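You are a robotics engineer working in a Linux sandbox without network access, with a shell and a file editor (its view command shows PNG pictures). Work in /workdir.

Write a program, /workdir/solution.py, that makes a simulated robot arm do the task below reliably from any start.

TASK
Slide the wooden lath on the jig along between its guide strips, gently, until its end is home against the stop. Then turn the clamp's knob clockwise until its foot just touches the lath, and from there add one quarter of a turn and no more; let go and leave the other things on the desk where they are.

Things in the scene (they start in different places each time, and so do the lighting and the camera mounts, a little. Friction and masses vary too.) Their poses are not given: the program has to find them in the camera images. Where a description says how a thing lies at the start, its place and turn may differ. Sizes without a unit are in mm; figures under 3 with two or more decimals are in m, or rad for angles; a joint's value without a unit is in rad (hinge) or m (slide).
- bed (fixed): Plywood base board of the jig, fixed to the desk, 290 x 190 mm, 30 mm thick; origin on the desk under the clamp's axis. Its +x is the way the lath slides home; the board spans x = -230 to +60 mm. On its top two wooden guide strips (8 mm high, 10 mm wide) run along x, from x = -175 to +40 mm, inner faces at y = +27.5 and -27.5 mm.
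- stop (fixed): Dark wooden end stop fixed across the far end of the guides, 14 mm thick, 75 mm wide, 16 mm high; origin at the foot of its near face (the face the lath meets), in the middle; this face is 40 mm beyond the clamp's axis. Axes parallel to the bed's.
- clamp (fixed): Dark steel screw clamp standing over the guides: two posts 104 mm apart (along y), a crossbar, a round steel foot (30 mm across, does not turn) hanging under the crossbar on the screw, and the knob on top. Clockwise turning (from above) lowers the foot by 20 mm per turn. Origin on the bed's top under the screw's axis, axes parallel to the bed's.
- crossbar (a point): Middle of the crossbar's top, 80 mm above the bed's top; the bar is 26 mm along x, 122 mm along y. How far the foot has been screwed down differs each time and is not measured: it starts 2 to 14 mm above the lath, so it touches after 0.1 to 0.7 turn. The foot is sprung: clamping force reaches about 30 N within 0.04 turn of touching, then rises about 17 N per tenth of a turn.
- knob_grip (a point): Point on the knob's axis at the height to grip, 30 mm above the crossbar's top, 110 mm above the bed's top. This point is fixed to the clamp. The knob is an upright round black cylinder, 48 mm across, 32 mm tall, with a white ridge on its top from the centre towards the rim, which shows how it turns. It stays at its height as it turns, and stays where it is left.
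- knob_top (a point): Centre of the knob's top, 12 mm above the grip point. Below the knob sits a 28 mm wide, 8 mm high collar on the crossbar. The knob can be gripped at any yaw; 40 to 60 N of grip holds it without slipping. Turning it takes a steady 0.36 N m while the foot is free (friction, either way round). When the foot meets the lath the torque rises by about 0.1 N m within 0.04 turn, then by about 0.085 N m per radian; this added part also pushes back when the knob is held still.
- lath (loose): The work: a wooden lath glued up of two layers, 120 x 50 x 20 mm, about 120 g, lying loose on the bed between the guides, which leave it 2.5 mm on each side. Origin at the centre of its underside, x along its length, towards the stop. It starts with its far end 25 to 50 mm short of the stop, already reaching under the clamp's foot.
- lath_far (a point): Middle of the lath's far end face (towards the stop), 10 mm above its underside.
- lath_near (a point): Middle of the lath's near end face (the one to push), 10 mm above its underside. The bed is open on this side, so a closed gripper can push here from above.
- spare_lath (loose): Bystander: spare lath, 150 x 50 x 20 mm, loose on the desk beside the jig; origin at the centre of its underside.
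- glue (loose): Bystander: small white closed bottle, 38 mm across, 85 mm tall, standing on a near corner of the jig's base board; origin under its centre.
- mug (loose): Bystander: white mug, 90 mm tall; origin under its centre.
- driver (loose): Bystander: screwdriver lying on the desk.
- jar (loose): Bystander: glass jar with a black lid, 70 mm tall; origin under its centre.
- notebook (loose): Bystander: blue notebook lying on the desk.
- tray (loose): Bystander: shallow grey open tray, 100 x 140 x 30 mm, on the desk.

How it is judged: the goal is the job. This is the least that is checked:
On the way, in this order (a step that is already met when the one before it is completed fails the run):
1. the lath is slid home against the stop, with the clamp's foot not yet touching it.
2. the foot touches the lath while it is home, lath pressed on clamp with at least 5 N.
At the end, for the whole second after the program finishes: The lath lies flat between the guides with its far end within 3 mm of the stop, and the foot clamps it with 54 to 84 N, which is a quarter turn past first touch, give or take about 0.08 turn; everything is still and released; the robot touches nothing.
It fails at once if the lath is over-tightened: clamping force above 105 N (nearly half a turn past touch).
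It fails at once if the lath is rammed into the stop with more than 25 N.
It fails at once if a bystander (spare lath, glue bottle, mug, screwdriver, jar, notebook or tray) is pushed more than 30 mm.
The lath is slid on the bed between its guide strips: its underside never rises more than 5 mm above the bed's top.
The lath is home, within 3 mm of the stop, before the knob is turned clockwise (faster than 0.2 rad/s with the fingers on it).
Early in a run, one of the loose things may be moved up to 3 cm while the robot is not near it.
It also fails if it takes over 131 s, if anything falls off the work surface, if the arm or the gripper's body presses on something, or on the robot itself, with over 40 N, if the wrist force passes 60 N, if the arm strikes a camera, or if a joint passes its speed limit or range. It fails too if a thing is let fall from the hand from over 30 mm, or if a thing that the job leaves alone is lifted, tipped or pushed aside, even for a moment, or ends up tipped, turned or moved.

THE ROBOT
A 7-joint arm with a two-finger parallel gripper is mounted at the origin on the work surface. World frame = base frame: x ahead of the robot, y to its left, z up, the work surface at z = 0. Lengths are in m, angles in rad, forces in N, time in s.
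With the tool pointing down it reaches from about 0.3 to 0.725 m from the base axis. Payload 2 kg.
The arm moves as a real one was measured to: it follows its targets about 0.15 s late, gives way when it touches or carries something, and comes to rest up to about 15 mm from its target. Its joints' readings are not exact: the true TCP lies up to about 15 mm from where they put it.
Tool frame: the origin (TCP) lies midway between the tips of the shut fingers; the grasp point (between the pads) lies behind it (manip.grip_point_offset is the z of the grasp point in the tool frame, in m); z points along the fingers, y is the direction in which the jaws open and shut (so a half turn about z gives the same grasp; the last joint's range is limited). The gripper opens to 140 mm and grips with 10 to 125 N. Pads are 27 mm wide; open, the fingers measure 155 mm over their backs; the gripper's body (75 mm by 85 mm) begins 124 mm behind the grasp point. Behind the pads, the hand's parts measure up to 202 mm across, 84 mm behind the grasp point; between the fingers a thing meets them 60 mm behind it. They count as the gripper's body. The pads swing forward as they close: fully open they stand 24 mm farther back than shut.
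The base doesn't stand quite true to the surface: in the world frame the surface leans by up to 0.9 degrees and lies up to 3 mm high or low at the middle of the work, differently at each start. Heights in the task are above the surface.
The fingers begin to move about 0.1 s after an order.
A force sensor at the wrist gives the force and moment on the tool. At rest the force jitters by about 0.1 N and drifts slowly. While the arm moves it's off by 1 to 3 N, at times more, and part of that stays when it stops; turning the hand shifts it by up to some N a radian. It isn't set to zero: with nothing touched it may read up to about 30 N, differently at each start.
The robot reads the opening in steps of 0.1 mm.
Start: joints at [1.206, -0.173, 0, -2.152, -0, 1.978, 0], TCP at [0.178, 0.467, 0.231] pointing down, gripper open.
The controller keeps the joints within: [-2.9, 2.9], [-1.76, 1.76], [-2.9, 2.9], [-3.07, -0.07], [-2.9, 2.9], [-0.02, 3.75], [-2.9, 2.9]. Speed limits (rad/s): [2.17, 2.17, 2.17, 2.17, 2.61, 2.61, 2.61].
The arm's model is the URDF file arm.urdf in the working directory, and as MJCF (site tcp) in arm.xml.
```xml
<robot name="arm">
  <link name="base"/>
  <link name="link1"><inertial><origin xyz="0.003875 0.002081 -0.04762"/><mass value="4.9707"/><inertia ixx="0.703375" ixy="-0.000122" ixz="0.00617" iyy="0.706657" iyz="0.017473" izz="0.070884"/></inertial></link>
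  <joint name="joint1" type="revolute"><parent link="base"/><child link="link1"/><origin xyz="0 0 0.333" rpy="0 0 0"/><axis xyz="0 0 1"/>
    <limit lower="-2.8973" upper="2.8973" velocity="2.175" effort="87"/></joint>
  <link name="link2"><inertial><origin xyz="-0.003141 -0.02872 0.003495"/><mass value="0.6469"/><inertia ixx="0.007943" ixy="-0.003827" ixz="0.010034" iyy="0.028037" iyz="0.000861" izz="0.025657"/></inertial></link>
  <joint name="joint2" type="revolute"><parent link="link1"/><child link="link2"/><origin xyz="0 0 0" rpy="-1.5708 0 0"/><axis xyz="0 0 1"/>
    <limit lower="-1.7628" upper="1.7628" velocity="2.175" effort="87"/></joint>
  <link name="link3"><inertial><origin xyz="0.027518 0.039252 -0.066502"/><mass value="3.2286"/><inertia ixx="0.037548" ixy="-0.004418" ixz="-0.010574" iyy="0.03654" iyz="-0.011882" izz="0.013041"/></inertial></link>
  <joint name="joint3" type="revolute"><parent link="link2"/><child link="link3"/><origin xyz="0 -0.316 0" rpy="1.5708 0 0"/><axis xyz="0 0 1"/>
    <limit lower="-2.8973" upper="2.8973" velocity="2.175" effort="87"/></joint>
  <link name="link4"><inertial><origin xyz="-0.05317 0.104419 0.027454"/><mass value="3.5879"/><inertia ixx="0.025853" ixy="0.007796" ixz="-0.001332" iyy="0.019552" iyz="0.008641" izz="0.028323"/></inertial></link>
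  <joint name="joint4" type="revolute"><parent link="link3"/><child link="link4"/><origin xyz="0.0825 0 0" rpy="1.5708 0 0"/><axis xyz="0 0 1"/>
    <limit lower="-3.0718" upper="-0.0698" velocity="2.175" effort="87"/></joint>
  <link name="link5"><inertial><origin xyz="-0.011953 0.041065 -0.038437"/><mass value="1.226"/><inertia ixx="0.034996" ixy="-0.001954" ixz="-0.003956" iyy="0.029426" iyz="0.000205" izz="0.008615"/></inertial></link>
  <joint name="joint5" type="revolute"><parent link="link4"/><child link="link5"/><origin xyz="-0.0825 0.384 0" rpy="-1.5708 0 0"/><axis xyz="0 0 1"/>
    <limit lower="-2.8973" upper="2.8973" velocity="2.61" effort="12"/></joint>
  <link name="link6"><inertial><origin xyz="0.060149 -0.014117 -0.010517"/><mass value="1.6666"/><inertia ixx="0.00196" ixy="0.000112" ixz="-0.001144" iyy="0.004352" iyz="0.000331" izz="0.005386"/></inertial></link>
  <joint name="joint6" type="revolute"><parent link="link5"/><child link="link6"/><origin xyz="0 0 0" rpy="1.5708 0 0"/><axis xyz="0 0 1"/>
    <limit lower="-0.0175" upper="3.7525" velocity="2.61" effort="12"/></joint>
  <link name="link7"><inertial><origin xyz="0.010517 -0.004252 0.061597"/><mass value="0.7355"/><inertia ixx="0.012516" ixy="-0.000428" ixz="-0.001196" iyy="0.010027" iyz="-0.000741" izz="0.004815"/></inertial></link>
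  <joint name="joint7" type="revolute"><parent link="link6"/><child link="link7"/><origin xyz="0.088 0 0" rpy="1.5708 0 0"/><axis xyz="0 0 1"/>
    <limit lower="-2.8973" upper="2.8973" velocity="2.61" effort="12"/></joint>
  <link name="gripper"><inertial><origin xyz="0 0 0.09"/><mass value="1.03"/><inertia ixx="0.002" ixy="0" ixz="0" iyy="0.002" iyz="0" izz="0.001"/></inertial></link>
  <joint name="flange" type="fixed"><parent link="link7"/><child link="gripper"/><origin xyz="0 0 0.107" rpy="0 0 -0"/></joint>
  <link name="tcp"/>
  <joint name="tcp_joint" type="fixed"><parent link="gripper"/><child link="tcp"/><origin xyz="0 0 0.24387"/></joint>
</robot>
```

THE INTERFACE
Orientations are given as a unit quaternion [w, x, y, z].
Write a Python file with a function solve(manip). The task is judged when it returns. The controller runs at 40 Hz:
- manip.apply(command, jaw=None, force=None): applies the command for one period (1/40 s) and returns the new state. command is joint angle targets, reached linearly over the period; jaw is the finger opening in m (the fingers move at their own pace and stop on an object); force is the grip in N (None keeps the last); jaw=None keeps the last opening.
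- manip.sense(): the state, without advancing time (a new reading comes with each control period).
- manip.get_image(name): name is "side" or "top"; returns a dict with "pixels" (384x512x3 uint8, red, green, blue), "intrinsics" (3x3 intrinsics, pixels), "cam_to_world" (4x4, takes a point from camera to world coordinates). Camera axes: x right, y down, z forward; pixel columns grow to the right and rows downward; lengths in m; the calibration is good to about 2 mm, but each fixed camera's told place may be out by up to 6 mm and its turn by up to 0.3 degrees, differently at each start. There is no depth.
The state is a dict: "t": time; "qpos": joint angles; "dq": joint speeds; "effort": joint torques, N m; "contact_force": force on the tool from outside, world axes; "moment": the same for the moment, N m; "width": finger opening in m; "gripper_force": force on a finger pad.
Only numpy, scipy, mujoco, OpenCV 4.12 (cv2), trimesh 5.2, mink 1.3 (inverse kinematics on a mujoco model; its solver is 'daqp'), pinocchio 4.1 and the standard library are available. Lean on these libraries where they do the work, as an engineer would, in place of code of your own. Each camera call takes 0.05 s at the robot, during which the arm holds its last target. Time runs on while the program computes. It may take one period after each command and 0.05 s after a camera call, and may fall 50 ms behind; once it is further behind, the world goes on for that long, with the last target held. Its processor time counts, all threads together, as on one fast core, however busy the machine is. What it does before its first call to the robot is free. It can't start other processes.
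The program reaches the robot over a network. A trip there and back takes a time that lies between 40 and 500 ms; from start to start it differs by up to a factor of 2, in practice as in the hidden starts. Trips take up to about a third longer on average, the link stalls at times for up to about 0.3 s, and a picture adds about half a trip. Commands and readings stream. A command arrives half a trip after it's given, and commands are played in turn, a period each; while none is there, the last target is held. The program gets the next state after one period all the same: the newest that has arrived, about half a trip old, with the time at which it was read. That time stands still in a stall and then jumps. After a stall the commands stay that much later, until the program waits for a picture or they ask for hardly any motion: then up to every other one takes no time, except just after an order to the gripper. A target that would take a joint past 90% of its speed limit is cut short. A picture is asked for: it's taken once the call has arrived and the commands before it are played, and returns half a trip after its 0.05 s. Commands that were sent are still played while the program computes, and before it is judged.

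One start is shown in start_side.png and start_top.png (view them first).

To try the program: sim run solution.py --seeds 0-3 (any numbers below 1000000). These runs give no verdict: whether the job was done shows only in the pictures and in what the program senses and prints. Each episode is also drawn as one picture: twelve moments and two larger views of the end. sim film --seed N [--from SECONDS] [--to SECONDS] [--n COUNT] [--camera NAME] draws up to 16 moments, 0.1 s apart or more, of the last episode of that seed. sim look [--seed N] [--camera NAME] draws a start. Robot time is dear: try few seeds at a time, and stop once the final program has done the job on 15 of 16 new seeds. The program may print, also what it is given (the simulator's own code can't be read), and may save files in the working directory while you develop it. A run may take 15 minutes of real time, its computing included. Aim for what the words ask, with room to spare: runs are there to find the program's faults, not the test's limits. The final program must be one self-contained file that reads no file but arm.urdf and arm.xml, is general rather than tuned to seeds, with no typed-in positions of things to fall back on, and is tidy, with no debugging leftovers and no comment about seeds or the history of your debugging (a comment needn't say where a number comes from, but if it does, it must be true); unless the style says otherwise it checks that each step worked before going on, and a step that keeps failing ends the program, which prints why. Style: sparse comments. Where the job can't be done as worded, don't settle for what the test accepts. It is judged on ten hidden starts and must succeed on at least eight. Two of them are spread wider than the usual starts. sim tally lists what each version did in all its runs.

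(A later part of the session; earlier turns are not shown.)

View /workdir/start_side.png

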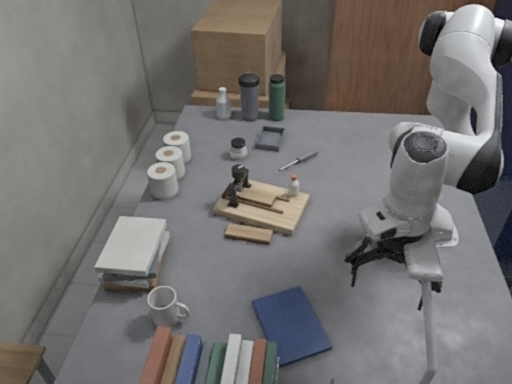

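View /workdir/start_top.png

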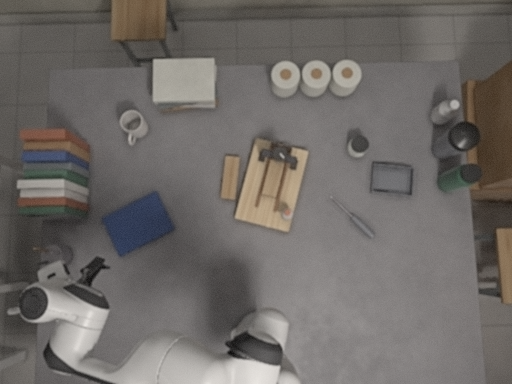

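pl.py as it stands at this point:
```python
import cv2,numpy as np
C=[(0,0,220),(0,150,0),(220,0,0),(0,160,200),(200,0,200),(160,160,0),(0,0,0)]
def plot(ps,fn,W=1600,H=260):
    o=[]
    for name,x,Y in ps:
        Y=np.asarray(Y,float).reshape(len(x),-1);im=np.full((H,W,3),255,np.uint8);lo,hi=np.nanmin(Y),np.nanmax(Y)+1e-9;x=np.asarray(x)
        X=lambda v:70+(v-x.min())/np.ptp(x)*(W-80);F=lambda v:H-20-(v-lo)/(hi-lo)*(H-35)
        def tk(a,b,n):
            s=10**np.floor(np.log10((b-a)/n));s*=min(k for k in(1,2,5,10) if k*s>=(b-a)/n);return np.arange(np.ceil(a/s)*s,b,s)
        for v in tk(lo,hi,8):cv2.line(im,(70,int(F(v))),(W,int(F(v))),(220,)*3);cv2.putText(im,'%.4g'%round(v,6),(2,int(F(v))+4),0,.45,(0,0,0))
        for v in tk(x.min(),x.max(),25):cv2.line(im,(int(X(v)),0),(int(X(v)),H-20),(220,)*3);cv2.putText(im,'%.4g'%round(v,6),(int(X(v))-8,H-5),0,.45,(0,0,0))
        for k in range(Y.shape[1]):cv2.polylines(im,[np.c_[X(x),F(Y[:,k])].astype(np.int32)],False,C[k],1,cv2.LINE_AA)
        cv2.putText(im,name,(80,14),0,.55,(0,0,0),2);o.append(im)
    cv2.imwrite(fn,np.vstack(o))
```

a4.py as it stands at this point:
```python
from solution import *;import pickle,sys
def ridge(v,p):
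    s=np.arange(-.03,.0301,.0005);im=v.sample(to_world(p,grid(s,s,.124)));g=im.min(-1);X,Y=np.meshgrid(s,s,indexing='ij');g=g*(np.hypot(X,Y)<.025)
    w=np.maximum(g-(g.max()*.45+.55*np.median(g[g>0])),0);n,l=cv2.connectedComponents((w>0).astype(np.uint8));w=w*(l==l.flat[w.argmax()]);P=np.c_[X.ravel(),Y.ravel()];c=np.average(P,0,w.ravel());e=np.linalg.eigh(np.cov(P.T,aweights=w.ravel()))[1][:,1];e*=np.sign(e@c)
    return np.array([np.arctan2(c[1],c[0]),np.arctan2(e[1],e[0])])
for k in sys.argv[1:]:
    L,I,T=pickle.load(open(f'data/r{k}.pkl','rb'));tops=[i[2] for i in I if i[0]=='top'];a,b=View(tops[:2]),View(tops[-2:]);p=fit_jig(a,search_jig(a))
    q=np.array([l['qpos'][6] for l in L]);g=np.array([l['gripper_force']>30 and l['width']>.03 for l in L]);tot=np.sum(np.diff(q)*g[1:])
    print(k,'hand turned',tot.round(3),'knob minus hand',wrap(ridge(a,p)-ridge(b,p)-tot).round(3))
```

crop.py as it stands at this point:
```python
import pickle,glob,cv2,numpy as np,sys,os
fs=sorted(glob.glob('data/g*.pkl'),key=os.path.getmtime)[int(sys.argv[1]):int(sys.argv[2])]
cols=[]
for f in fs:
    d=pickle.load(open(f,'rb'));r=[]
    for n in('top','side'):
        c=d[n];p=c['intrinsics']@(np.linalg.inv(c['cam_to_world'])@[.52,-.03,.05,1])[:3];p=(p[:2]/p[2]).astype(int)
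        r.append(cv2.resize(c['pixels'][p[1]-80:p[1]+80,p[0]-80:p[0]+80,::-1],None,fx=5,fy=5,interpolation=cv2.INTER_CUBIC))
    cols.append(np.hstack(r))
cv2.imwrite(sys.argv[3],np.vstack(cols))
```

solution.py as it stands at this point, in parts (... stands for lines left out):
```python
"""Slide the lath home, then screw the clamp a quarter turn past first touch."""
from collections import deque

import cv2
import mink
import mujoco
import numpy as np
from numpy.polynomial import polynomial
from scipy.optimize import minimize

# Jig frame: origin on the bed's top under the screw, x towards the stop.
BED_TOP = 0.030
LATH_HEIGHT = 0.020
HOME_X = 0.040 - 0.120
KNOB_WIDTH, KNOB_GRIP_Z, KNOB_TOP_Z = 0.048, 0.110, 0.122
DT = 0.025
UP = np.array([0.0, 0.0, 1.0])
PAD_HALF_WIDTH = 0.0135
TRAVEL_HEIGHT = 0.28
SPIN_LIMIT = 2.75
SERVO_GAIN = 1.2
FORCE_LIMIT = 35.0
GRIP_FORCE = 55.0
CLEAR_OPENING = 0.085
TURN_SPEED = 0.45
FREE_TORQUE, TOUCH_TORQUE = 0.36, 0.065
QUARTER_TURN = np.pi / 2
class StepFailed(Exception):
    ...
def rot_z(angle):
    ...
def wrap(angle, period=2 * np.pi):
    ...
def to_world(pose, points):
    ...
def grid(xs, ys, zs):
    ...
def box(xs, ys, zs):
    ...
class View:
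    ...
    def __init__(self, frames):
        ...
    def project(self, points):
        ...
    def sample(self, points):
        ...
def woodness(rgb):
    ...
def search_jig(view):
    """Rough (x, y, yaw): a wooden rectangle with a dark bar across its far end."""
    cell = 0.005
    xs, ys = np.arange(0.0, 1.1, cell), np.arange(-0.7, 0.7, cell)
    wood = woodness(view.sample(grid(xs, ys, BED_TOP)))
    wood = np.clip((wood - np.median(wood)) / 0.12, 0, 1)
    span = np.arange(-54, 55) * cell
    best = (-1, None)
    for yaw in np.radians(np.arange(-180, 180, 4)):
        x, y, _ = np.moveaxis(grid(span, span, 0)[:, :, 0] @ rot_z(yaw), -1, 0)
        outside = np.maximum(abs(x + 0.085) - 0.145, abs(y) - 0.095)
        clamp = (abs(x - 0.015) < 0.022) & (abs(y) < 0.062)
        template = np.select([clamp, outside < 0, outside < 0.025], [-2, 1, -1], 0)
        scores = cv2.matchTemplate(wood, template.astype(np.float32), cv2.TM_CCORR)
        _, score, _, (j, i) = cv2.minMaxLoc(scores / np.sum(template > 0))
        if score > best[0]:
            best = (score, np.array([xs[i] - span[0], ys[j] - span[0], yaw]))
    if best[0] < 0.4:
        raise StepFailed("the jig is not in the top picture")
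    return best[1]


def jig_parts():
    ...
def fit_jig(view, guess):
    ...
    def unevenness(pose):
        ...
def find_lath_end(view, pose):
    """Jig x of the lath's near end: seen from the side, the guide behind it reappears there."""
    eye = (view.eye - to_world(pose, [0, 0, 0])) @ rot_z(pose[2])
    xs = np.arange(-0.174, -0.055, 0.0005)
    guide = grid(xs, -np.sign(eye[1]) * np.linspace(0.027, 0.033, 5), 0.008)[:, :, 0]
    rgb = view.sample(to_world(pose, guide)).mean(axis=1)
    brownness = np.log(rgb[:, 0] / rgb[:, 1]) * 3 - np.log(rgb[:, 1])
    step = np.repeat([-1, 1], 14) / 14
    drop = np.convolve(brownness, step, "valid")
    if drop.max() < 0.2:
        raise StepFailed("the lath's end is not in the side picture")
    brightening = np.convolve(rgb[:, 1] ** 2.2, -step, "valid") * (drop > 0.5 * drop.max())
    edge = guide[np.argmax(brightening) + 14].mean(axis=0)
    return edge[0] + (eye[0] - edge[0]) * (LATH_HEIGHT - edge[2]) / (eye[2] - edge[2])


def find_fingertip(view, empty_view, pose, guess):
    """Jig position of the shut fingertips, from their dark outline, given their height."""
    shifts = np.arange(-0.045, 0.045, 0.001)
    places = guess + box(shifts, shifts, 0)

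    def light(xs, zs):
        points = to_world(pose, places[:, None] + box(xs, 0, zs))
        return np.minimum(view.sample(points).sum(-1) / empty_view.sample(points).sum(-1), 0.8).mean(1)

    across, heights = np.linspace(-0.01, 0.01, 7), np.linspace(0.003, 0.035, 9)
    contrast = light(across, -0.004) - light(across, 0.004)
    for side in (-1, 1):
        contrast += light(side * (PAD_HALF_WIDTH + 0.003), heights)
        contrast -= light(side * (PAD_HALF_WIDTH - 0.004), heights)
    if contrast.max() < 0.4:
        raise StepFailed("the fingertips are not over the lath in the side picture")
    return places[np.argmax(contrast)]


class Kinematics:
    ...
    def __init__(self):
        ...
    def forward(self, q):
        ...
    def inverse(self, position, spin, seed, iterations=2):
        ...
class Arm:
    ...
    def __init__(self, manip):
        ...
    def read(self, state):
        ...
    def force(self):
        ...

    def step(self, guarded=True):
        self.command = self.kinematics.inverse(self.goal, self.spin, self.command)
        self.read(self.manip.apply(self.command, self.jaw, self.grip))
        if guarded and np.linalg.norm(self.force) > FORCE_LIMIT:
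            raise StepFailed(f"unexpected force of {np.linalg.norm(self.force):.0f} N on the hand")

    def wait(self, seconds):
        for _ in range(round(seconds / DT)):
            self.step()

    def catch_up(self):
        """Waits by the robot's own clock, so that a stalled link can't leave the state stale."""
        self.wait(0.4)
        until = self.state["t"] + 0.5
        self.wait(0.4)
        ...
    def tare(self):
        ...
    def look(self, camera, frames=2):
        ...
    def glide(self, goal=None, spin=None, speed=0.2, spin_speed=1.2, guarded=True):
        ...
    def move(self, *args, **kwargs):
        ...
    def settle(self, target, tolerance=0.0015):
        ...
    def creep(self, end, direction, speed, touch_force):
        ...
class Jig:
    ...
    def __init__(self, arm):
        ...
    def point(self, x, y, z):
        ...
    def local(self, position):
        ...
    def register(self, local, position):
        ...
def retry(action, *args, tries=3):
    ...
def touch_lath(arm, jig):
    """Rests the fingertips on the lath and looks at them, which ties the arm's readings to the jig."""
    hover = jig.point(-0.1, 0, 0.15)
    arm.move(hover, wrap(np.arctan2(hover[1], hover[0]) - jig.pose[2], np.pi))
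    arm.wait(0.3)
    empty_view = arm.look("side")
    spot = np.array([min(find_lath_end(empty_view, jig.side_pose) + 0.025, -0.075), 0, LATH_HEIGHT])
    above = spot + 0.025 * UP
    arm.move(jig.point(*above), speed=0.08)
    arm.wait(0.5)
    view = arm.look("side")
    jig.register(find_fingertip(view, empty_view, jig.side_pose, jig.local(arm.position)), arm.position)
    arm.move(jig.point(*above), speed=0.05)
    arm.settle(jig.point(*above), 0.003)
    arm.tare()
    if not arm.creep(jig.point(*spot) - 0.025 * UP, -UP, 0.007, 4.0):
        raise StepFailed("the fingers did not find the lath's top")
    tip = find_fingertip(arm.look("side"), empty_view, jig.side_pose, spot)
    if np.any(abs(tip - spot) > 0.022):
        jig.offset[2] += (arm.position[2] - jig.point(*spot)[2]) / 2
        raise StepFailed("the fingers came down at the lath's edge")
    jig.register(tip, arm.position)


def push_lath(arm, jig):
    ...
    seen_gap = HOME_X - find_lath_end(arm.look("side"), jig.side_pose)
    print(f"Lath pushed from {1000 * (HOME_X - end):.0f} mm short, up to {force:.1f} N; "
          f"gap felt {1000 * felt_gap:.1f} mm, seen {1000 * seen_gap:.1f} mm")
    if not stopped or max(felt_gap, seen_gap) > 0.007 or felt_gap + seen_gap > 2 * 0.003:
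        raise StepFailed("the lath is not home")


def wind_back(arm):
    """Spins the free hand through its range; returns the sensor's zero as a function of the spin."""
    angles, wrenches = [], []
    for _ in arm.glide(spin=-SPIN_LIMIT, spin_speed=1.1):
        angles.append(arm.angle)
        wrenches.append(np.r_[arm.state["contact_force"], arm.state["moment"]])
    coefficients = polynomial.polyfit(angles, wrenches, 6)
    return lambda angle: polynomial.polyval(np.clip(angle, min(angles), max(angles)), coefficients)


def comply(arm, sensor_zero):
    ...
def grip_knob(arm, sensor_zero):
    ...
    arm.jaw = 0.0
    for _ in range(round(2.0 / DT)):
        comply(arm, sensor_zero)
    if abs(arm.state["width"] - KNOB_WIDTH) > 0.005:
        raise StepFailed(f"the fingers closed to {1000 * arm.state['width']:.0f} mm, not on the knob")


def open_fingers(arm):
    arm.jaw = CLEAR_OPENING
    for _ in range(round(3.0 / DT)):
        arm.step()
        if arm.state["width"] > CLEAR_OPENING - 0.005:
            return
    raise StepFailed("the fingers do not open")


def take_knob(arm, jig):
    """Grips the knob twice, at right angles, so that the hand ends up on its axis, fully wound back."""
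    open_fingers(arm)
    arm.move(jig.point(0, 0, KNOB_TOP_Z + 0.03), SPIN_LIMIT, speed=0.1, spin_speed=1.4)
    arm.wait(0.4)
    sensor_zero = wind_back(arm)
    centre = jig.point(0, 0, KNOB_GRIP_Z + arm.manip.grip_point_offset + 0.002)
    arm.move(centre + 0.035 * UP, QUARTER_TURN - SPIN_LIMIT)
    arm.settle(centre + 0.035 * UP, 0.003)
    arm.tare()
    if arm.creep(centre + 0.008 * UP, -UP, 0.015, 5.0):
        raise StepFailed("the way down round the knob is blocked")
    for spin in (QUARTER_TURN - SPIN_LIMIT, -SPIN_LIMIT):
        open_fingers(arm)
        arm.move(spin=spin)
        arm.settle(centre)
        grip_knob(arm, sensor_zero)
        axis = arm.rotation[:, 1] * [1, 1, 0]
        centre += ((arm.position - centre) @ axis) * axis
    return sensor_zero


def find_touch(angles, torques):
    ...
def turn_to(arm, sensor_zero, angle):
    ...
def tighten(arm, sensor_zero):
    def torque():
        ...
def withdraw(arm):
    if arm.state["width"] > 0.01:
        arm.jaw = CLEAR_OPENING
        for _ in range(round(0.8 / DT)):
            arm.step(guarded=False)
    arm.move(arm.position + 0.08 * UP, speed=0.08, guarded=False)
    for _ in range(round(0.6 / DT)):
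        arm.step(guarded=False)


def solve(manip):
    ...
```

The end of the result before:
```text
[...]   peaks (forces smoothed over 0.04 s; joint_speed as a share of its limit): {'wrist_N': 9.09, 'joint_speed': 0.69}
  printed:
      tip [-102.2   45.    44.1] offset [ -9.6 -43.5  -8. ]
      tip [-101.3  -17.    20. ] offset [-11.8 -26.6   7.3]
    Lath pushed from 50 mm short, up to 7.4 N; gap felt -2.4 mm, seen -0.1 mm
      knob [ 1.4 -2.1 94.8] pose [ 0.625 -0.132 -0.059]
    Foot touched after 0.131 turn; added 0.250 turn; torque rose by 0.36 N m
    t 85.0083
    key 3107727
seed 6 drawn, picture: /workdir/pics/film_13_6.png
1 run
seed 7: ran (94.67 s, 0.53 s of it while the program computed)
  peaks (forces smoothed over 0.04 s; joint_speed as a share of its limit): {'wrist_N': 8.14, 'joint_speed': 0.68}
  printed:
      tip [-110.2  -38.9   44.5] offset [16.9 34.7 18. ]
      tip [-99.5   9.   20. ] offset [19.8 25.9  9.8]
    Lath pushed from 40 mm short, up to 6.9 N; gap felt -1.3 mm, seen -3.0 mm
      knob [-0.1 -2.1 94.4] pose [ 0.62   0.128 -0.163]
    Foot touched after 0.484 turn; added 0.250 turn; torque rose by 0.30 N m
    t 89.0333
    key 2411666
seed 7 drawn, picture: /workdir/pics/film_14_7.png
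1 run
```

```bash
cd /workdir; cat > a7.py <<'E'
from solution import *;import pickle,sys;from pl import plot
ps=[]
for k in sys.argv[1:]:
    L,I,T=pickle.load(open(f'data/r{k}.pkl','rb'));A=lambda k:np.array([l[k] for l in L]);q=A('qpos')[:,6];M=A('moment');F=A('contact_force')
    a,t=np.array(T[0]),np.array(T[1]);i=np.where(q==a[0])[0][0];s=slice(i,i+len(a))
    j=np.argmax(q>2.7);e=np.argmax(q<-2.7)
    ps+=[(k+' torque, tau7',a,np.c_[t,A('effort')[s,6]-.48]),('F',a,F[s]-F[e]),('free Mz',q[j:e],np.c_[M[j:e,2],polynomial.polyval(q[j:e],polynomial.polyfit(q[j:e],M[j:e,2],6))])]
plot(ps,'a.png',H=200)
E
python a7.py 3107727 2411666 2766015; python a4.py 3107727 2411666
```

View /workdir/a.png

```text
3107727 hand turned 2.394 knob minus hand [0.09  0.054]
2411666 hand turned 4.615 knob minus hand [ 0.285 -0.018]
```

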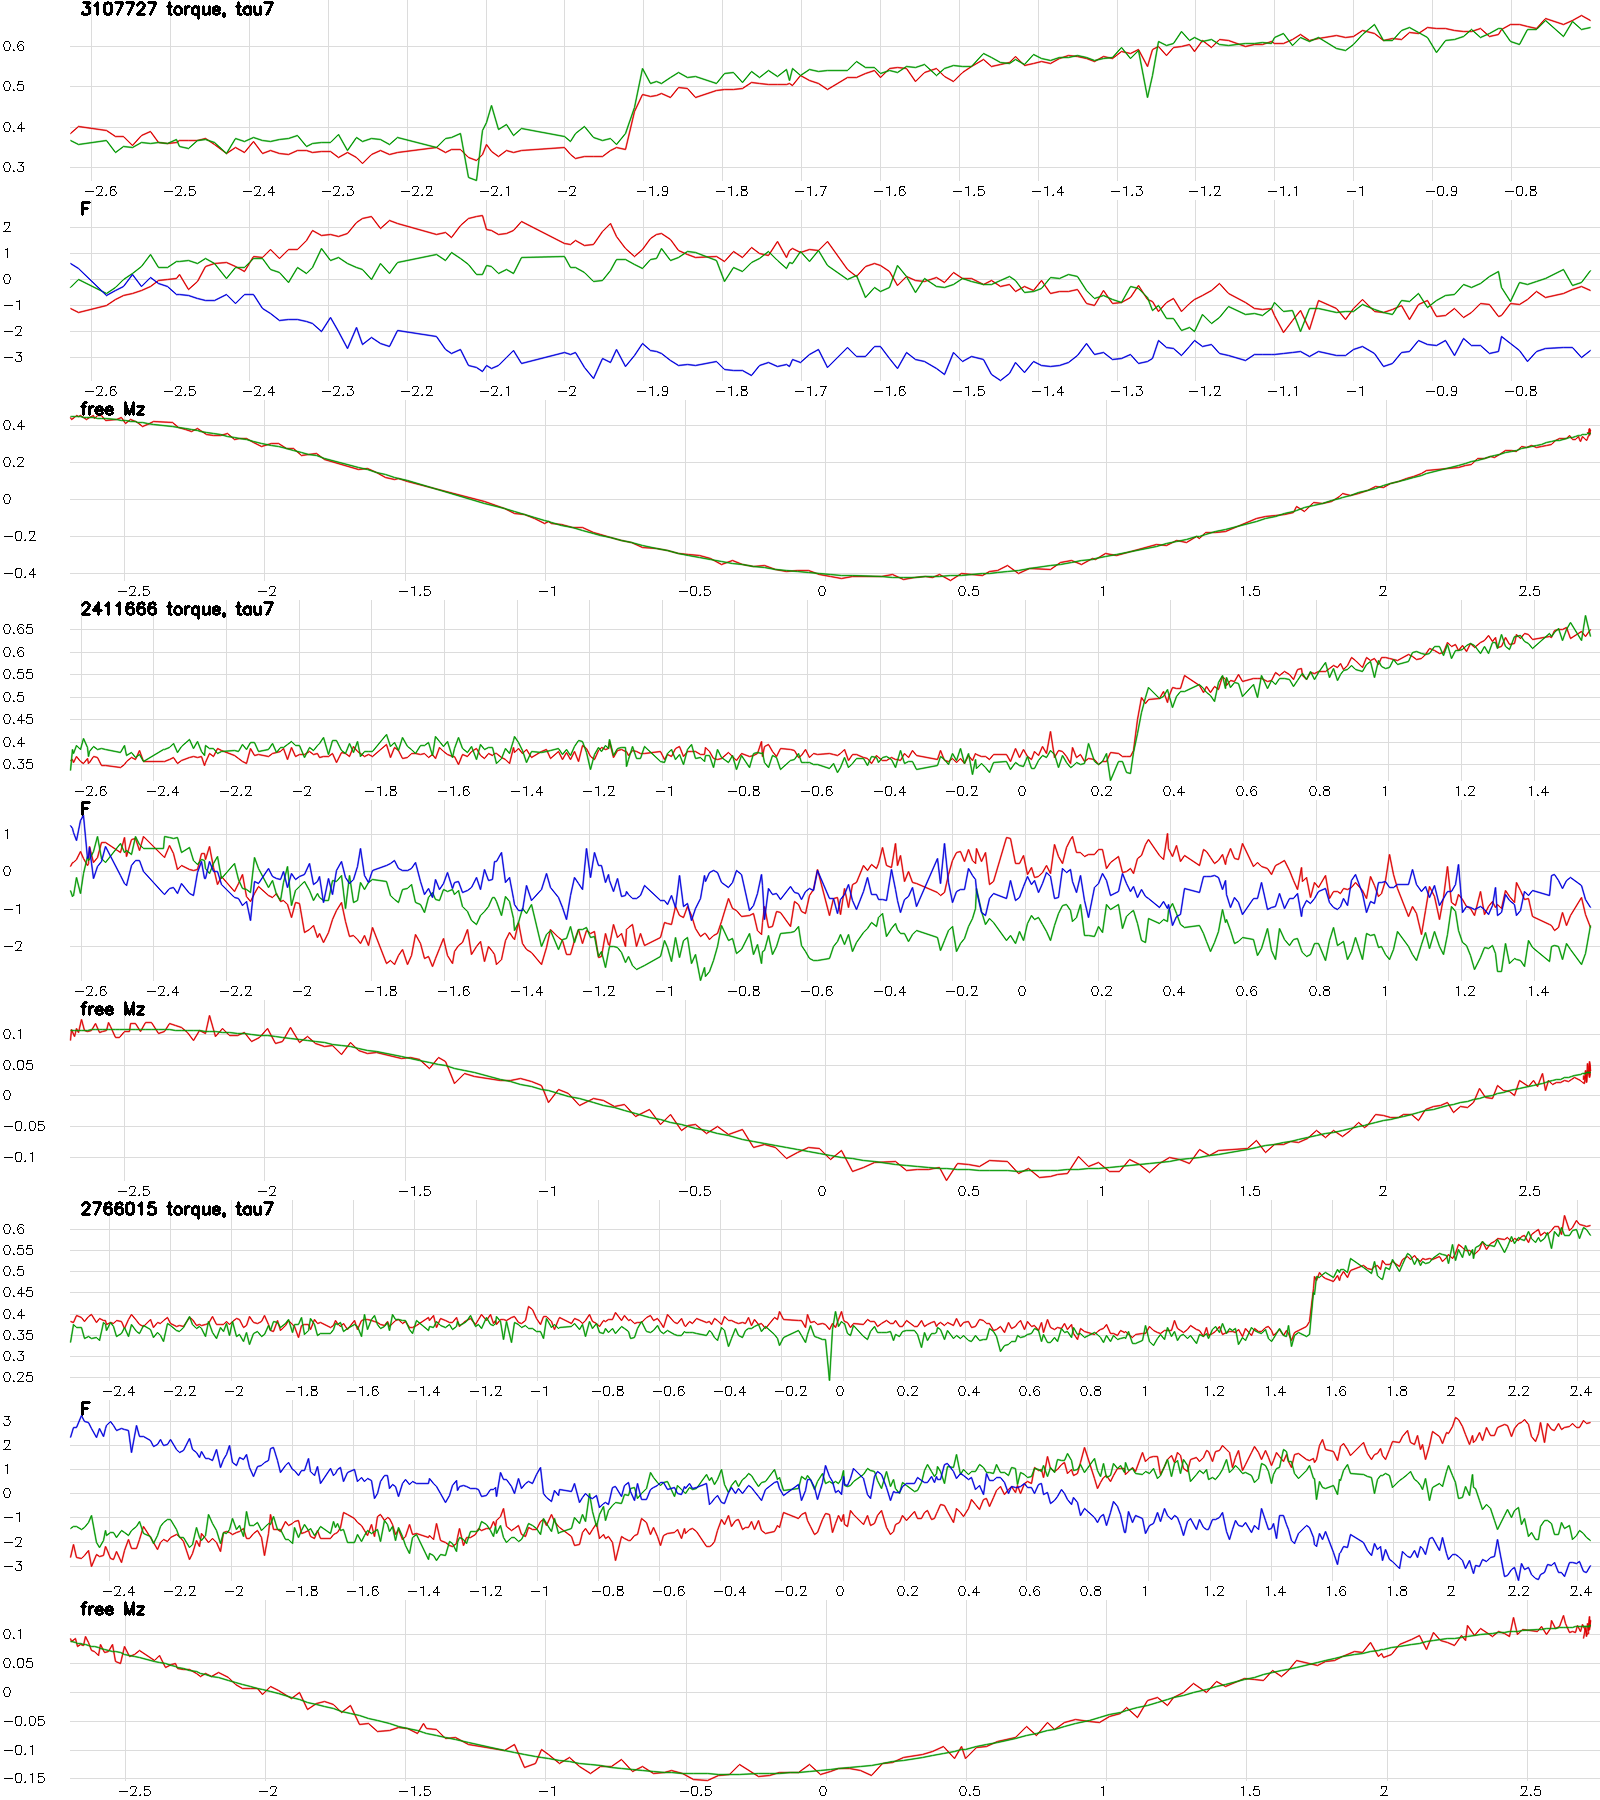

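```bash
cd /workdir; python - <<'E'
s=open('solution.py').read()
def rep(a,b):
    global s
    assert s.count(a)==1,a
    s=s.replace(a,b)
rep("from numpy.polynomial import polynomial\n","")
rep('''    coefficients = polynomial.polyfit(angles, wrenches, 6)
    return lambda angle: polynomial.polyval(np.clip(angle, min(angles), max(angles)), coefficients)
''','''    coefficients = np.linalg.lstsq([harmonics(a) for a in angles], wrenches, rcond=None)[0]
    return lambda angle: harmonics(angle) @ coefficients
''')
rep('def wind_back','''def harmonics(angle):
    return np.array([1, np.cos(angle), np.sin(angle), np.cos(2 * angle), np.sin(2 * angle)])


def wind_back''')
rep('''    if np.any(abs(tip - spot) > 0.022):
        jig.offset[2] += (arm.position[2] - jig.point(*spot)[2]) / 2
        raise StepFailed("the fingers came down at the lath's edge")
    jig.register(tip, arm.position)
''','''    jig.register(tip, arm.position)
    if np.any(abs(tip - spot) > 0.022):
        raise StepFailed("the fingers came down at the lath's edge")
''')
rep('''tries=2))
''','''tries=2))
        open_fingers(arm)
''')
rep('''    def wait(self, seconds):
        for _ in range(round(seconds / DT)):
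            self.step()
''','''    def wait(self, seconds, guarded=True):
        for _ in range(round(seconds / DT)):
            self.step(guarded)
''')
rep('''        for _ in range(round(0.8 / DT)):
            arm.step(guarded=False)
''','''        arm.wait(0.5, guarded=False)
''')
rep('''    for _ in range(round(0.6 / DT)):
        arm.step(guarded=False)
''','''    arm.wait(0.8, guarded=False)
''')
open('solution.py','w').write(s)
t=s.replace("    if drop.max() < 0.2:","    i=drop.argmax();print('  drop %.2f second %.2f'%(drop.max(),drop[abs(np.arange(len(drop))-i)>22].max()),end='')\n    if drop.max() < 0.2:").replace("    if contrast.max()","    print('  tip %.2f'%contrast.max(),end='')\n    if contrast.max()").replace("    if best[0] < 0.4","    print('jig %.2f'%best[0],end='')\n    if best[0] < 0.4")
open('m.py','w').write(t+'''
import pickle,glob
for f in glob.glob('data/r*.pkl'):
    L,I,T=pickle.load(open(f,'rb'))
    V=[View([I[i][2],I[i+1][2]]) for i in range(0,len(I),2)];tp=fit_jig(V[0],search_jig(V[0]));sp=fit_jig(V[1],tp)
    e=[find_lath_end(V[i],sp) for i in(2,-4,-3)]
    for v in V[3:-4]:find_fingertip(v,V[2],sp,np.array([e[0]+.025,0,.035]))
    print()
''')
E
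python m.py; cat solution.py
```

```text
jig 0.70  drop 0.74 second 0.07  drop 0.70 second 0.06  drop 0.55 second 0.16  tip 1.18
jig 0.67  drop 0.56 second 0.07  drop 0.53 second 0.01  drop 0.53 second 0.11  tip 1.27
jig 0.68  drop 0.60 second 0.02  drop 0.60 second 0.03  drop 0.58 second 0.03  tip 1.11
jig 0.69  drop 0.64 second 0.03  drop 0.63 second 0.04  drop 0.56 second 0.07  tip 1.35
jig 0.70  drop 1.03 second 0.04  drop 1.00 second 0.03  drop 1.04 second 0.07  tip 1.27
jig 0.71  drop 0.76 second 0.04  drop 0.69 second 0.06  drop 0.76 second 0.07  tip 1.25  tip 1.38
jig 0.69  drop 0.53 second 0.04  drop 0.52 second 0.02  drop 0.60 second 0.04  tip 1.23
jig 0.67  drop 0.87 second 0.02  drop 0.84 second 0.12  drop 1.18 second 0.05  tip 1.24  tip 1.25
"""Slide the lath home, then screw the clamp a quarter turn past first touch."""
from collections import deque

import cv2
import mink
import mujoco
import numpy as np
from scipy.optimize import minimize

# Jig frame: origin on the bed's top under the screw, x towards the stop.
BED_TOP = 0.030
LATH_HEIGHT = 0.020
HOME_X = 0.040 - 0.120
KNOB_WIDTH, KNOB_GRIP_Z, KNOB_TOP_Z = 0.048, 0.110, 0.122

DT = 0.025
UP = np.array([0.0, 0.0, 1.0])
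PAD_HALF_WIDTH = 0.0135
TRAVEL_HEIGHT = 0.28
SPIN_LIMIT = 2.75
SERVO_GAIN = 1.2
FORCE_LIMIT = 35.0
GRIP_FORCE = 55.0
CLEAR_OPENING = 0.085
TURN_SPEED = 0.45
FREE_TORQUE, TOUCH_TORQUE = 0.36, 0.065
QUARTER_TURN = np.pi / 2


class StepFailed(Exception):
    pass


def rot_z(angle):
    c, s = np.cos(angle), np.sin(angle)
    return np.array([[c, -s, 0], [s, c, 0], [0, 0, 1]])


def wrap(angle, period=2 * np.pi):
    return (angle + period / 2) % period - period / 2


def to_world(pose, points):
    return np.asarray(points) @ rot_z(pose[2]).T + [pose[0], pose[1], BED_TOP]


def grid(xs, ys, zs):
    return np.stack(np.meshgrid(xs, ys, zs, indexing="ij"), axis=-1)


def box(xs, ys, zs):
    return grid(xs, ys, zs).reshape(-1, 3)


class View:
    """A camera's picture, averaged over a few frames against noise."""

    def __init__(self, frames):
        self.rgb = np.mean([f["pixels"] for f in frames], axis=0).astype(np.float32)
        self.eye = frames[0]["cam_to_world"][:3, 3]
        self.matrix = frames[0]["intrinsics"] @ np.linalg.inv(frames[0]["cam_to_world"])[:3]

    def project(self, points):
        p = points @ self.matrix[:, :3].T + self.matrix[:, 3]
        return p[..., :2] / p[..., 2:]

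    def sample(self, points):
        uv = self.project(points).astype(np.float32).reshape(len(points), -1, 2)
        return cv2.remap(self.rgb, uv, None, cv2.INTER_LINEAR) + 1.0


def woodness(rgb):
    return (rgb[..., 0] + rgb[..., 1] - 2 * rgb[..., 2]) / (rgb.sum(axis=-1) + 30)


def search_jig(view):
    """Rough (x, y, yaw): a wooden rectangle with a dark bar across its far end."""
    cell = 0.005
    xs, ys = np.arange(0.0, 1.1, cell), np.arange(-0.7, 0.7, cell)
    wood = woodness(view.sample(grid(xs, ys, BED_TOP)))
    wood = np.clip((wood - np.median(wood)) / 0.12, 0, 1)
    span = np.arange(-54, 55) * cell
    best = (-1, None)
    for yaw in np.radians(np.arange(-180, 180, 4)):
        x, y, _ = np.moveaxis(grid(span, span, 0)[:, :, 0] @ rot_z(yaw), -1, 0)
        outside = np.maximum(abs(x + 0.085) - 0.145, abs(y) - 0.095)
        clamp = (abs(x - 0.015) < 0.022) & (abs(y) < 0.062)
        template = np.select([clamp, outside < 0, outside < 0.025], [-2, 1, -1], 0)
        scores = cv2.matchTemplate(wood, template.astype(np.float32), cv2.TM_CCORR)
        _, score, _, (j, i) = cv2.minMaxLoc(scores / np.sum(template > 0))
        if score > best[0]:
            best = (score, np.array([xs[i] - span[0], ys[j] - span[0], yaw]))
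    if best[0] < 0.4:
        raise StepFailed("the jig is not in the top picture")
    return best[1]


def jig_parts():
    """Convex parts in drawing order, as (material, vertices)."""
    turn = np.linspace(0, 2 * np.pi, 16, endpoint=False)
    rim = np.c_[np.cos(turn), np.sin(turn), 0 * turn] * KNOB_WIDTH / 2
    parts = [(1, box([-0.230, 0.060], [-0.095, 0.095], [-BED_TOP, 0])),
             (2, box([-0.230, 0.060], [-0.095, 0.095], 0))]
    parts += [(3, box([-0.175, 0.040], [s * 0.0275, s * 0.0375], [0, 0.008])) for s in (-1, 1)]
    parts += [(4, box([0.040, 0.054], [-0.0375, 0.0375], [0, 0.016])),
              (5, box([-0.117, 0.003], [-0.025, 0.025], [0.008, LATH_HEIGHT])),
              (6, box([-0.117, 0.003], [-0.025, 0.025], LATH_HEIGHT))]
    parts += [(7, box([-0.011, 0.011], [s * 0.043, s * 0.061], [0, 0.080])) for s in (-1, 1)]
    parts += [(7, box([-0.013, 0.013], [-0.061, 0.061], [0.066, 0.080])),
              (7, np.r_[rim + [0, 0, KNOB_TOP_Z - 0.032], rim + [0, 0, KNOB_TOP_Z]])]
    return parts


def fit_jig(view, guess):
    """The pose at which each material of the drawn jig covers the most even colour."""
    zoom, parts = 3, jig_parts()
    outline = view.project(to_world(guess, np.vstack([v for _, v in parts])))
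    low = np.maximum(outline.min(axis=0).astype(int) - 10, 0)
    high = outline.max(axis=0).astype(int) + 10
    rgb = cv2.resize(view.rgb[low[1]:high[1], low[0]:high[0]], None, fx=zoom, fy=zoom)
    channels = [np.log(rgb.sum(axis=-1) + 60).ravel().astype(float), 4 * woodness(rgb).ravel().astype(float)]

    def unevenness(pose):
        labels = np.zeros(rgb.shape[:2], np.uint8)
        for material, vertices in parts:
            uv = (view.project(to_world(pose, vertices)) - low + 0.5) * zoom - 0.5
            cv2.fillConvexPoly(labels, cv2.convexHull(np.rint(uv * 16).astype(np.int32)), material, shift=4)
        labels = labels.ravel().astype(np.intp)
        count = np.maximum(np.bincount(labels), 1)
        return -sum(np.sum(np.bincount(labels, c) ** 2 / count) for c in channels)

    for size in (0.010, 0.003):
        simplex = guess + np.vstack([np.zeros(3), np.diag([size, size, 5 * size])])
        guess = minimize(unevenness, guess, method="Nelder-Mead",
                         options=dict(initial_simplex=simplex, xatol=3e-4, fatol=np.inf, maxfev=90)).x
    return guess


def find_lath_end(view, pose):
    """Jig x of the lath's near end: seen from the side, the guide behind it reappears there."""
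    eye = (view.eye - to_world(pose, [0, 0, 0])) @ rot_z(pose[2])
    xs = np.arange(-0.174, -0.055, 0.0005)
    guide = grid(xs, -np.sign(eye[1]) * np.linspace(0.027, 0.033, 5), 0.008)[:, :, 0]
    rgb = view.sample(to_world(pose, guide)).mean(axis=1)
    brownness = np.log(rgb[:, 0] / rgb[:, 1]) * 3 - np.log(rgb[:, 1])
    step = np.repeat([-1, 1], 14) / 14
    drop = np.convolve(brownness, step, "valid")
    if drop.max() < 0.2:
        raise StepFailed("the lath's end is not in the side picture")
    brightening = np.convolve(rgb[:, 1] ** 2.2, -step, "valid") * (drop > 0.5 * drop.max())
    edge = guide[np.argmax(brightening) + 14].mean(axis=0)
    return edge[0] + (eye[0] - edge[0]) * (LATH_HEIGHT - edge[2]) / (eye[2] - edge[2])


def find_fingertip(view, empty_view, pose, guess):
    """Jig position of the shut fingertips, from their dark outline, given their height."""
    shifts = np.arange(-0.045, 0.045, 0.001)
    places = guess + box(shifts, shifts, 0)

    def light(xs, zs):
        points = to_world(pose, places[:, None] + box(xs, 0, zs))
        return np.minimum(view.sample(points).sum(-1) / empty_view.sample(points).sum(-1), 0.8).mean(1)

    across, heights = np.linspace(-0.01, 0.01, 7), np.linspace(0.003, 0.035, 9)
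    contrast = light(across, -0.004) - light(across, 0.004)
    for side in (-1, 1):
        contrast += light(side * (PAD_HALF_WIDTH + 0.003), heights)
        contrast -= light(side * (PAD_HALF_WIDTH - 0.004), heights)
    if contrast.max() < 0.4:
        raise StepFailed("the fingertips are not over the lath in the side picture")
    return places[np.argmax(contrast)]


class Kinematics:
    """Tool-down kinematics; the last joint only spins the tool and is set separately."""

    def __init__(self):
        model = mujoco.MjModel.from_xml_path("arm.xml")
        self.config = mink.Configuration(model)
        self.task = mink.FrameTask("tcp", "site", position_cost=1.0, orientation_cost=0.5)
        self.posture = mink.PostureTask(model, cost=[0, 0, 0.3, 0, 0, 0, 0])
        self.posture.set_target(np.zeros(7))

    def forward(self, q):
        self.config.update(q)
        frame = self.config.get_transform_frame_to_world("tcp", "site")
        return frame.translation(), frame.rotation().as_matrix()

    def inverse(self, position, spin, seed, iterations=2):
        down = rot_z(np.arctan2(position[1], position[0])) @ np.diag([1.0, -1.0, -1.0])
        self.task.set_target(mink.SE3.from_rotation_and_translation(mink.SO3.from_matrix(down), position))
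        self.config.update(np.r_[seed[:6], 0.0])
        for _ in range(iterations):
            step = mink.solve_ik(self.config, [self.task, self.posture], 1.0, "daqp", damping=1e-5)
            self.config.integrate_inplace(step, 1.0)
        return np.r_[self.config.q[:6], spin]


class Arm:
    """Streams a position goal and a hand spin (clockwise from above) to the robot."""

    def __init__(self, manip):
        self.kinematics = Kinematics()
        self.manip = manip
        self.forces = deque(maxlen=5)
        self.read(manip.sense())
        self.command = self.state["qpos"].copy()
        self.goal, self.spin = self.position.copy(), self.command[6]
        self.jaw, self.grip = self.state["width"], 20.0
        self.zero, self.drift = self.state["contact_force"], np.zeros(3)

    def read(self, state):
        self.state = state
        self.position, self.rotation = self.kinematics.forward(state["qpos"])
        self.angle = state["qpos"][6]
        self.forces.append(state["contact_force"])

    @property
    def force(self):
        return np.mean(self.forces, axis=0) - self.zero

    def step(self, guarded=True):
        self.command = self.kinematics.inverse(self.goal, self.spin, self.command)
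        self.read(self.manip.apply(self.command, self.jaw, self.grip))
        if guarded and np.linalg.norm(self.force) > FORCE_LIMIT:
            raise StepFailed(f"unexpected force of {np.linalg.norm(self.force):.0f} N on the hand")

    def wait(self, seconds, guarded=True):
        for _ in range(round(seconds / DT)):
            self.step(guarded)

    def catch_up(self):
        """Waits by the robot's own clock, so that a stalled link can't leave the state stale."""
        self.wait(0.4)
        until = self.state["t"] + 0.5
        self.wait(0.4)
        while self.state["t"] < until:
            self.step()

    def tare(self):
        readings = []
        for _ in range(10):
            self.step()
            readings.append(self.state["contact_force"])
        self.zero = np.mean(readings, axis=0)

    def look(self, camera, frames=2):
        view = View([self.manip.get_image(camera) for _ in range(frames)])
        self.read(self.manip.sense())
        return view

    def glide(self, goal=None, spin=None, speed=0.2, spin_speed=1.2, guarded=True):
        """Moves smoothly along a line, yielding after each period."""
        start, start_spin = self.goal.copy(), self.spin
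        shift = np.zeros(3) if goal is None else goal - start
        twist = 0.0 if spin is None else spin - start_spin
        seconds = 0.3 + max(np.linalg.norm(shift) / speed, abs(twist) / spin_speed)
        for u in np.linspace(0, 1, round(seconds / DT)):
            share = u * u * (3 - 2 * u)
            self.goal, self.spin = start + share * shift, start_spin + share * twist
            self.step(guarded)
            yield

    def move(self, *args, **kwargs):
        for _ in self.glide(*args, **kwargs):
            pass

    def settle(self, target, tolerance=0.0015):
        """Works off the offset that joint friction leaves."""
        self.wait(0.4)
        for _ in range(round(2.5 / DT)):
            if np.linalg.norm(target - self.position) < tolerance:
                return
            self.goal += SERVO_GAIN * DT * (target - self.position)
            self.step()
        if np.linalg.norm(target - self.position) > 0.006:
            raise StepFailed("the arm does not reach its target")

    def creep(self, end, direction, speed, touch_force):
        """Follows the line through end; True on a lasting contact, False on reaching end."""
        for _ in range(round((((end - self.position) @ direction + 0.03) / speed + 3) / DT)):
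            if -self.force @ direction > touch_force:
                self.wait(0.5)
                if -self.force @ direction > 0.8 * touch_force:
                    return True
            error = end - self.position
            if error @ direction <= 0:
                return False
            self.goal += DT * (speed * direction + SERVO_GAIN * (error - (error @ direction) * direction))
            self.step()
        raise StepFailed("the arm is stuck without feeling a contact")


class Jig:
    """The jig as the cameras see it and as the arm's own readings place it."""

    def __init__(self, arm):
        top, side = arm.look("top"), arm.look("side")
        top_pose = fit_jig(top, search_jig(top))
        self.side_pose = fit_jig(side, top_pose)
        if np.any(abs(top_pose - self.side_pose) > [0.035, 0.035, 0.08]):
            raise StepFailed("the two cameras disagree on where the jig is")
        self.pose = (top_pose + self.side_pose) / 2
        self.ahead = rot_z(self.pose[2])[:, 0]
        self.offset = np.zeros(3)

    def point(self, x, y, z):
        return to_world(self.pose, [x, y, z]) + self.offset

    def local(self, position):
        return (position - self.point(0, 0, 0)) @ rot_z(self.pose[2])

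    def register(self, local, position):
        self.offset += position - self.point(*local)


def retry(action, *args, tries=3):
    for _ in range(tries - 1):
        try:
            return action(*args)
        except StepFailed as failure:
            print(f"Trying again: {failure}")
    return action(*args)


def touch_lath(arm, jig):
    """Rests the fingertips on the lath and looks at them, which ties the arm's readings to the jig."""
    hover = jig.point(-0.1, 0, 0.15)
    arm.move(hover, wrap(np.arctan2(hover[1], hover[0]) - jig.pose[2], np.pi))
    arm.wait(0.3)
    empty_view = arm.look("side")
    spot = np.array([min(find_lath_end(empty_view, jig.side_pose) + 0.025, -0.075), 0, LATH_HEIGHT])
    above = spot + 0.025 * UP
    arm.move(jig.point(*above), speed=0.08)
    arm.wait(0.5)
    view = arm.look("side")
    jig.register(find_fingertip(view, empty_view, jig.side_pose, jig.local(arm.position)), arm.position)
    arm.move(jig.point(*above), speed=0.05)
    arm.settle(jig.point(*above), 0.003)
    arm.tare()
    if not arm.creep(jig.point(*spot) - 0.025 * UP, -UP, 0.007, 4.0):
        raise StepFailed("the fingers did not find the lath's top")
    tip = find_fingertip(arm.look("side"), empty_view, jig.side_pose, spot)
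    jig.register(tip, arm.position)
    if np.any(abs(tip - spot) > 0.022):
        raise StepFailed("the fingers came down at the lath's edge")


def push_lath(arm, jig):
    here = jig.local(arm.position)
    arm.move(jig.point(min(here[0], -0.1), 0, 0.09), speed=0.08)
    arm.wait(0.2)
    end = find_lath_end(arm.look("side"), jig.side_pose)
    start_x, home_x, height = end - PAD_HALF_WIDTH - 0.012, HOME_X - PAD_HALF_WIDTH, LATH_HEIGHT / 2
    above = jig.point(start_x, 0, LATH_HEIGHT + 0.012)
    arm.move(above, speed=0.07)
    arm.settle(above, 0.003)
    arm.tare()
    if arm.creep(jig.point(start_x, 0, height + 0.004), -UP, 0.009, 4.0):
        raise StepFailed("the way down behind the lath is blocked")
    arm.settle(jig.point(start_x, 0, height), 0.002)
    arm.tare()
    stopped = (arm.creep(jig.point(home_x - 0.012, 0, height), jig.ahead, 0.010, 6.0)
               or arm.creep(jig.point(home_x + 0.018, 0, height), jig.ahead, 0.005, 6.0))
    felt_gap, force = home_x - jig.local(arm.position)[0], -arm.force @ jig.ahead
    arm.move(arm.goal - ((arm.goal - arm.position) @ jig.ahead + 0.022) * jig.ahead, speed=0.03)
    arm.wait(0.2)
    arm.move(jig.point(home_x - 0.025, 0, KNOB_TOP_Z + 0.035), speed=0.12)
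    seen_gap = HOME_X - find_lath_end(arm.look("side"), jig.side_pose)
    print(f"Lath pushed from {1000 * (HOME_X - end):.0f} mm short, up to {force:.1f} N; "
          f"gap felt {1000 * felt_gap:.1f} mm, seen {1000 * seen_gap:.1f} mm")
    if not stopped or max(felt_gap, seen_gap) > 0.007 or felt_gap + seen_gap > 2 * 0.003:
        raise StepFailed("the lath is not home")


def harmonics(angle):
    return np.array([1, np.cos(angle), np.sin(angle), np.cos(2 * angle), np.sin(2 * angle)])


def wind_back(arm):
    """Spins the free hand through its range; returns the sensor's zero as a function of the spin."""
    angles, wrenches = [], []
    for _ in arm.glide(spin=-SPIN_LIMIT, spin_speed=1.1):
        angles.append(arm.angle)
        wrenches.append(np.r_[arm.state["contact_force"], arm.state["moment"]])
    coefficients = np.linalg.lstsq([harmonics(a) for a in angles], wrenches, rcond=None)[0]
    return lambda angle: harmonics(angle) @ coefficients


def comply(arm, sensor_zero):
    """One period of giving way to sideways force."""
    arm.zero = sensor_zero(arm.angle)[:3] + arm.drift
    force = arm.force * [1, 1, 0]
    size = np.linalg.norm(force)
    if size > 1.0:
        arm.goal += DT * force / size * min(0.0006 * (size - 1.0), 0.008)
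    arm.step()


def grip_knob(arm, sensor_zero):
    arm.wait(0.3)
    arm.tare()
    arm.drift = arm.zero - sensor_zero(arm.angle)[:3]
    arm.grip = GRIP_FORCE
    for opening in np.linspace(CLEAR_OPENING, KNOB_WIDTH - 0.004, round(2.0 / DT)):
        arm.jaw = opening
        comply(arm, sensor_zero)
    arm.jaw = 0.0
    for _ in range(round(2.0 / DT)):
        comply(arm, sensor_zero)
    if abs(arm.state["width"] - KNOB_WIDTH) > 0.005:
        raise StepFailed(f"the fingers closed to {1000 * arm.state['width']:.0f} mm, not on the knob")


def open_fingers(arm):
    arm.jaw = CLEAR_OPENING
    for _ in range(round(3.0 / DT)):
        arm.step()
        if arm.state["width"] > CLEAR_OPENING - 0.005:
            return
    raise StepFailed("the fingers do not open")


def take_knob(arm, jig):
    """Grips the knob twice, at right angles, so that the hand ends up on its axis, fully wound back."""
    open_fingers(arm)
    arm.move(jig.point(0, 0, KNOB_TOP_Z + 0.03), SPIN_LIMIT, speed=0.1, spin_speed=1.4)
    arm.wait(0.4)
    sensor_zero = wind_back(arm)
    centre = jig.point(0, 0, KNOB_GRIP_Z + arm.manip.grip_point_offset + 0.002)
    arm.move(centre + 0.035 * UP, QUARTER_TURN - SPIN_LIMIT)
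    arm.settle(centre + 0.035 * UP, 0.003)
    arm.tare()
    if arm.creep(centre + 0.008 * UP, -UP, 0.015, 5.0):
        raise StepFailed("the way down round the knob is blocked")
    for spin in (QUARTER_TURN - SPIN_LIMIT, -SPIN_LIMIT):
        open_fingers(arm)
        arm.move(spin=spin)
        arm.settle(centre)
        grip_knob(arm, sensor_zero)
        axis = arm.rotation[:, 1] * [1, 1, 0]
        centre += ((arm.position - centre) @ axis) * axis
    return sensor_zero


def find_touch(angles, torques):
    """The angle at which the torque stepped up, or None while there is no clear step."""
    spacing, window = 0.005, 40
    even = np.arange(angles[0], angles[-1], spacing)
    if len(even) <= 2 * window:
        return None
    curve = np.interp(even, np.maximum.accumulate(angles), torques)
    rise = np.convolve(curve, np.repeat([1, -1], window) / window, "valid")
    return even[np.argmax(rise) + window] if rise.max() > TOUCH_TORQUE else None


def turn_to(arm, sensor_zero, angle):
    """Turns on to a measured angle, from below, making up for the wrist's give under load."""
    for _ in range(3):
        end = min(arm.spin + angle - arm.angle, SPIN_LIMIT)
        if end - arm.spin < 0.015:
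            return
        while arm.spin < end:
            arm.spin = min(arm.spin + TURN_SPEED * DT, end)
            comply(arm, sensor_zero)
        arm.catch_up()


def tighten(arm, sensor_zero):
    def torque():
        return arm.state["moment"][2] - sensor_zero(arm.angle)[5]

    start, touch, end = arm.angle, None, SPIN_LIMIT
    angles, torques = [], []
    while arm.spin < end:
        arm.spin = min(arm.spin + TURN_SPEED * DT, end)
        comply(arm, sensor_zero)
        if arm.angle > start + 0.1:
            angles.append(arm.angle)
            torques.append(torque())
            touch = find_touch(angles, torques)
            if touch is not None:
                end = min(touch + QUARTER_TURN, SPIN_LIMIT)
            elif np.median(torques[-20:]) > FREE_TORQUE + 0.28:
                raise StepFailed("the knob grew stiff without a clear first touch")
    arm.catch_up()
    if touch is None:
        raise StepFailed("the foot was not felt to touch the lath")

    remaining = touch + QUARTER_TURN - arm.angle
    if arm.spin + remaining > SPIN_LIMIT + 0.03:
        open_fingers(arm)
        arm.move(spin=arm.spin - remaining - 0.15)
        grip_knob(arm, sensor_zero)
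    end = arm.angle + remaining
    turn_to(arm, sensor_zero, end)

    held = []
    for _ in range(12):
        arm.step()
        held.append(torque())
    rise = np.mean(held) - np.median(np.compress(np.less(angles, touch), torques)[-60:])
    print(f"Foot touched after {(touch - start) / (2 * np.pi):.3f} turn; added "
          f"{(QUARTER_TURN + arm.angle - end) / (2 * np.pi):.3f} turn; torque rose by {rise:.2f} N m")
    if abs(arm.angle - end) > 0.15 or rise < 0.15:
        raise StepFailed("the knob did not follow through the quarter turn")


def withdraw(arm):
    if arm.state["width"] > 0.01:
        arm.jaw = CLEAR_OPENING
        arm.wait(0.5, guarded=False)
    arm.move(arm.position + 0.08 * UP, speed=0.08, guarded=False)
    arm.wait(0.8, guarded=False)


def solve(manip):
    arm = Arm(manip)
    try:
        jig = retry(Jig, arm)
        arm.jaw = 0.0
        midway = (arm.goal + jig.point(0, 0, 0)) / 2
        arm.move(np.r_[midway[:2], TRAVEL_HEIGHT])
        retry(touch_lath, arm, jig)
        retry(push_lath, arm, jig)
        tighten(arm, retry(take_knob, arm, jig, tries=2))
        open_fingers(arm)
    except StepFailed as failure:
        print(f"Giving up: {failure}")
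    withdraw(arm)
```

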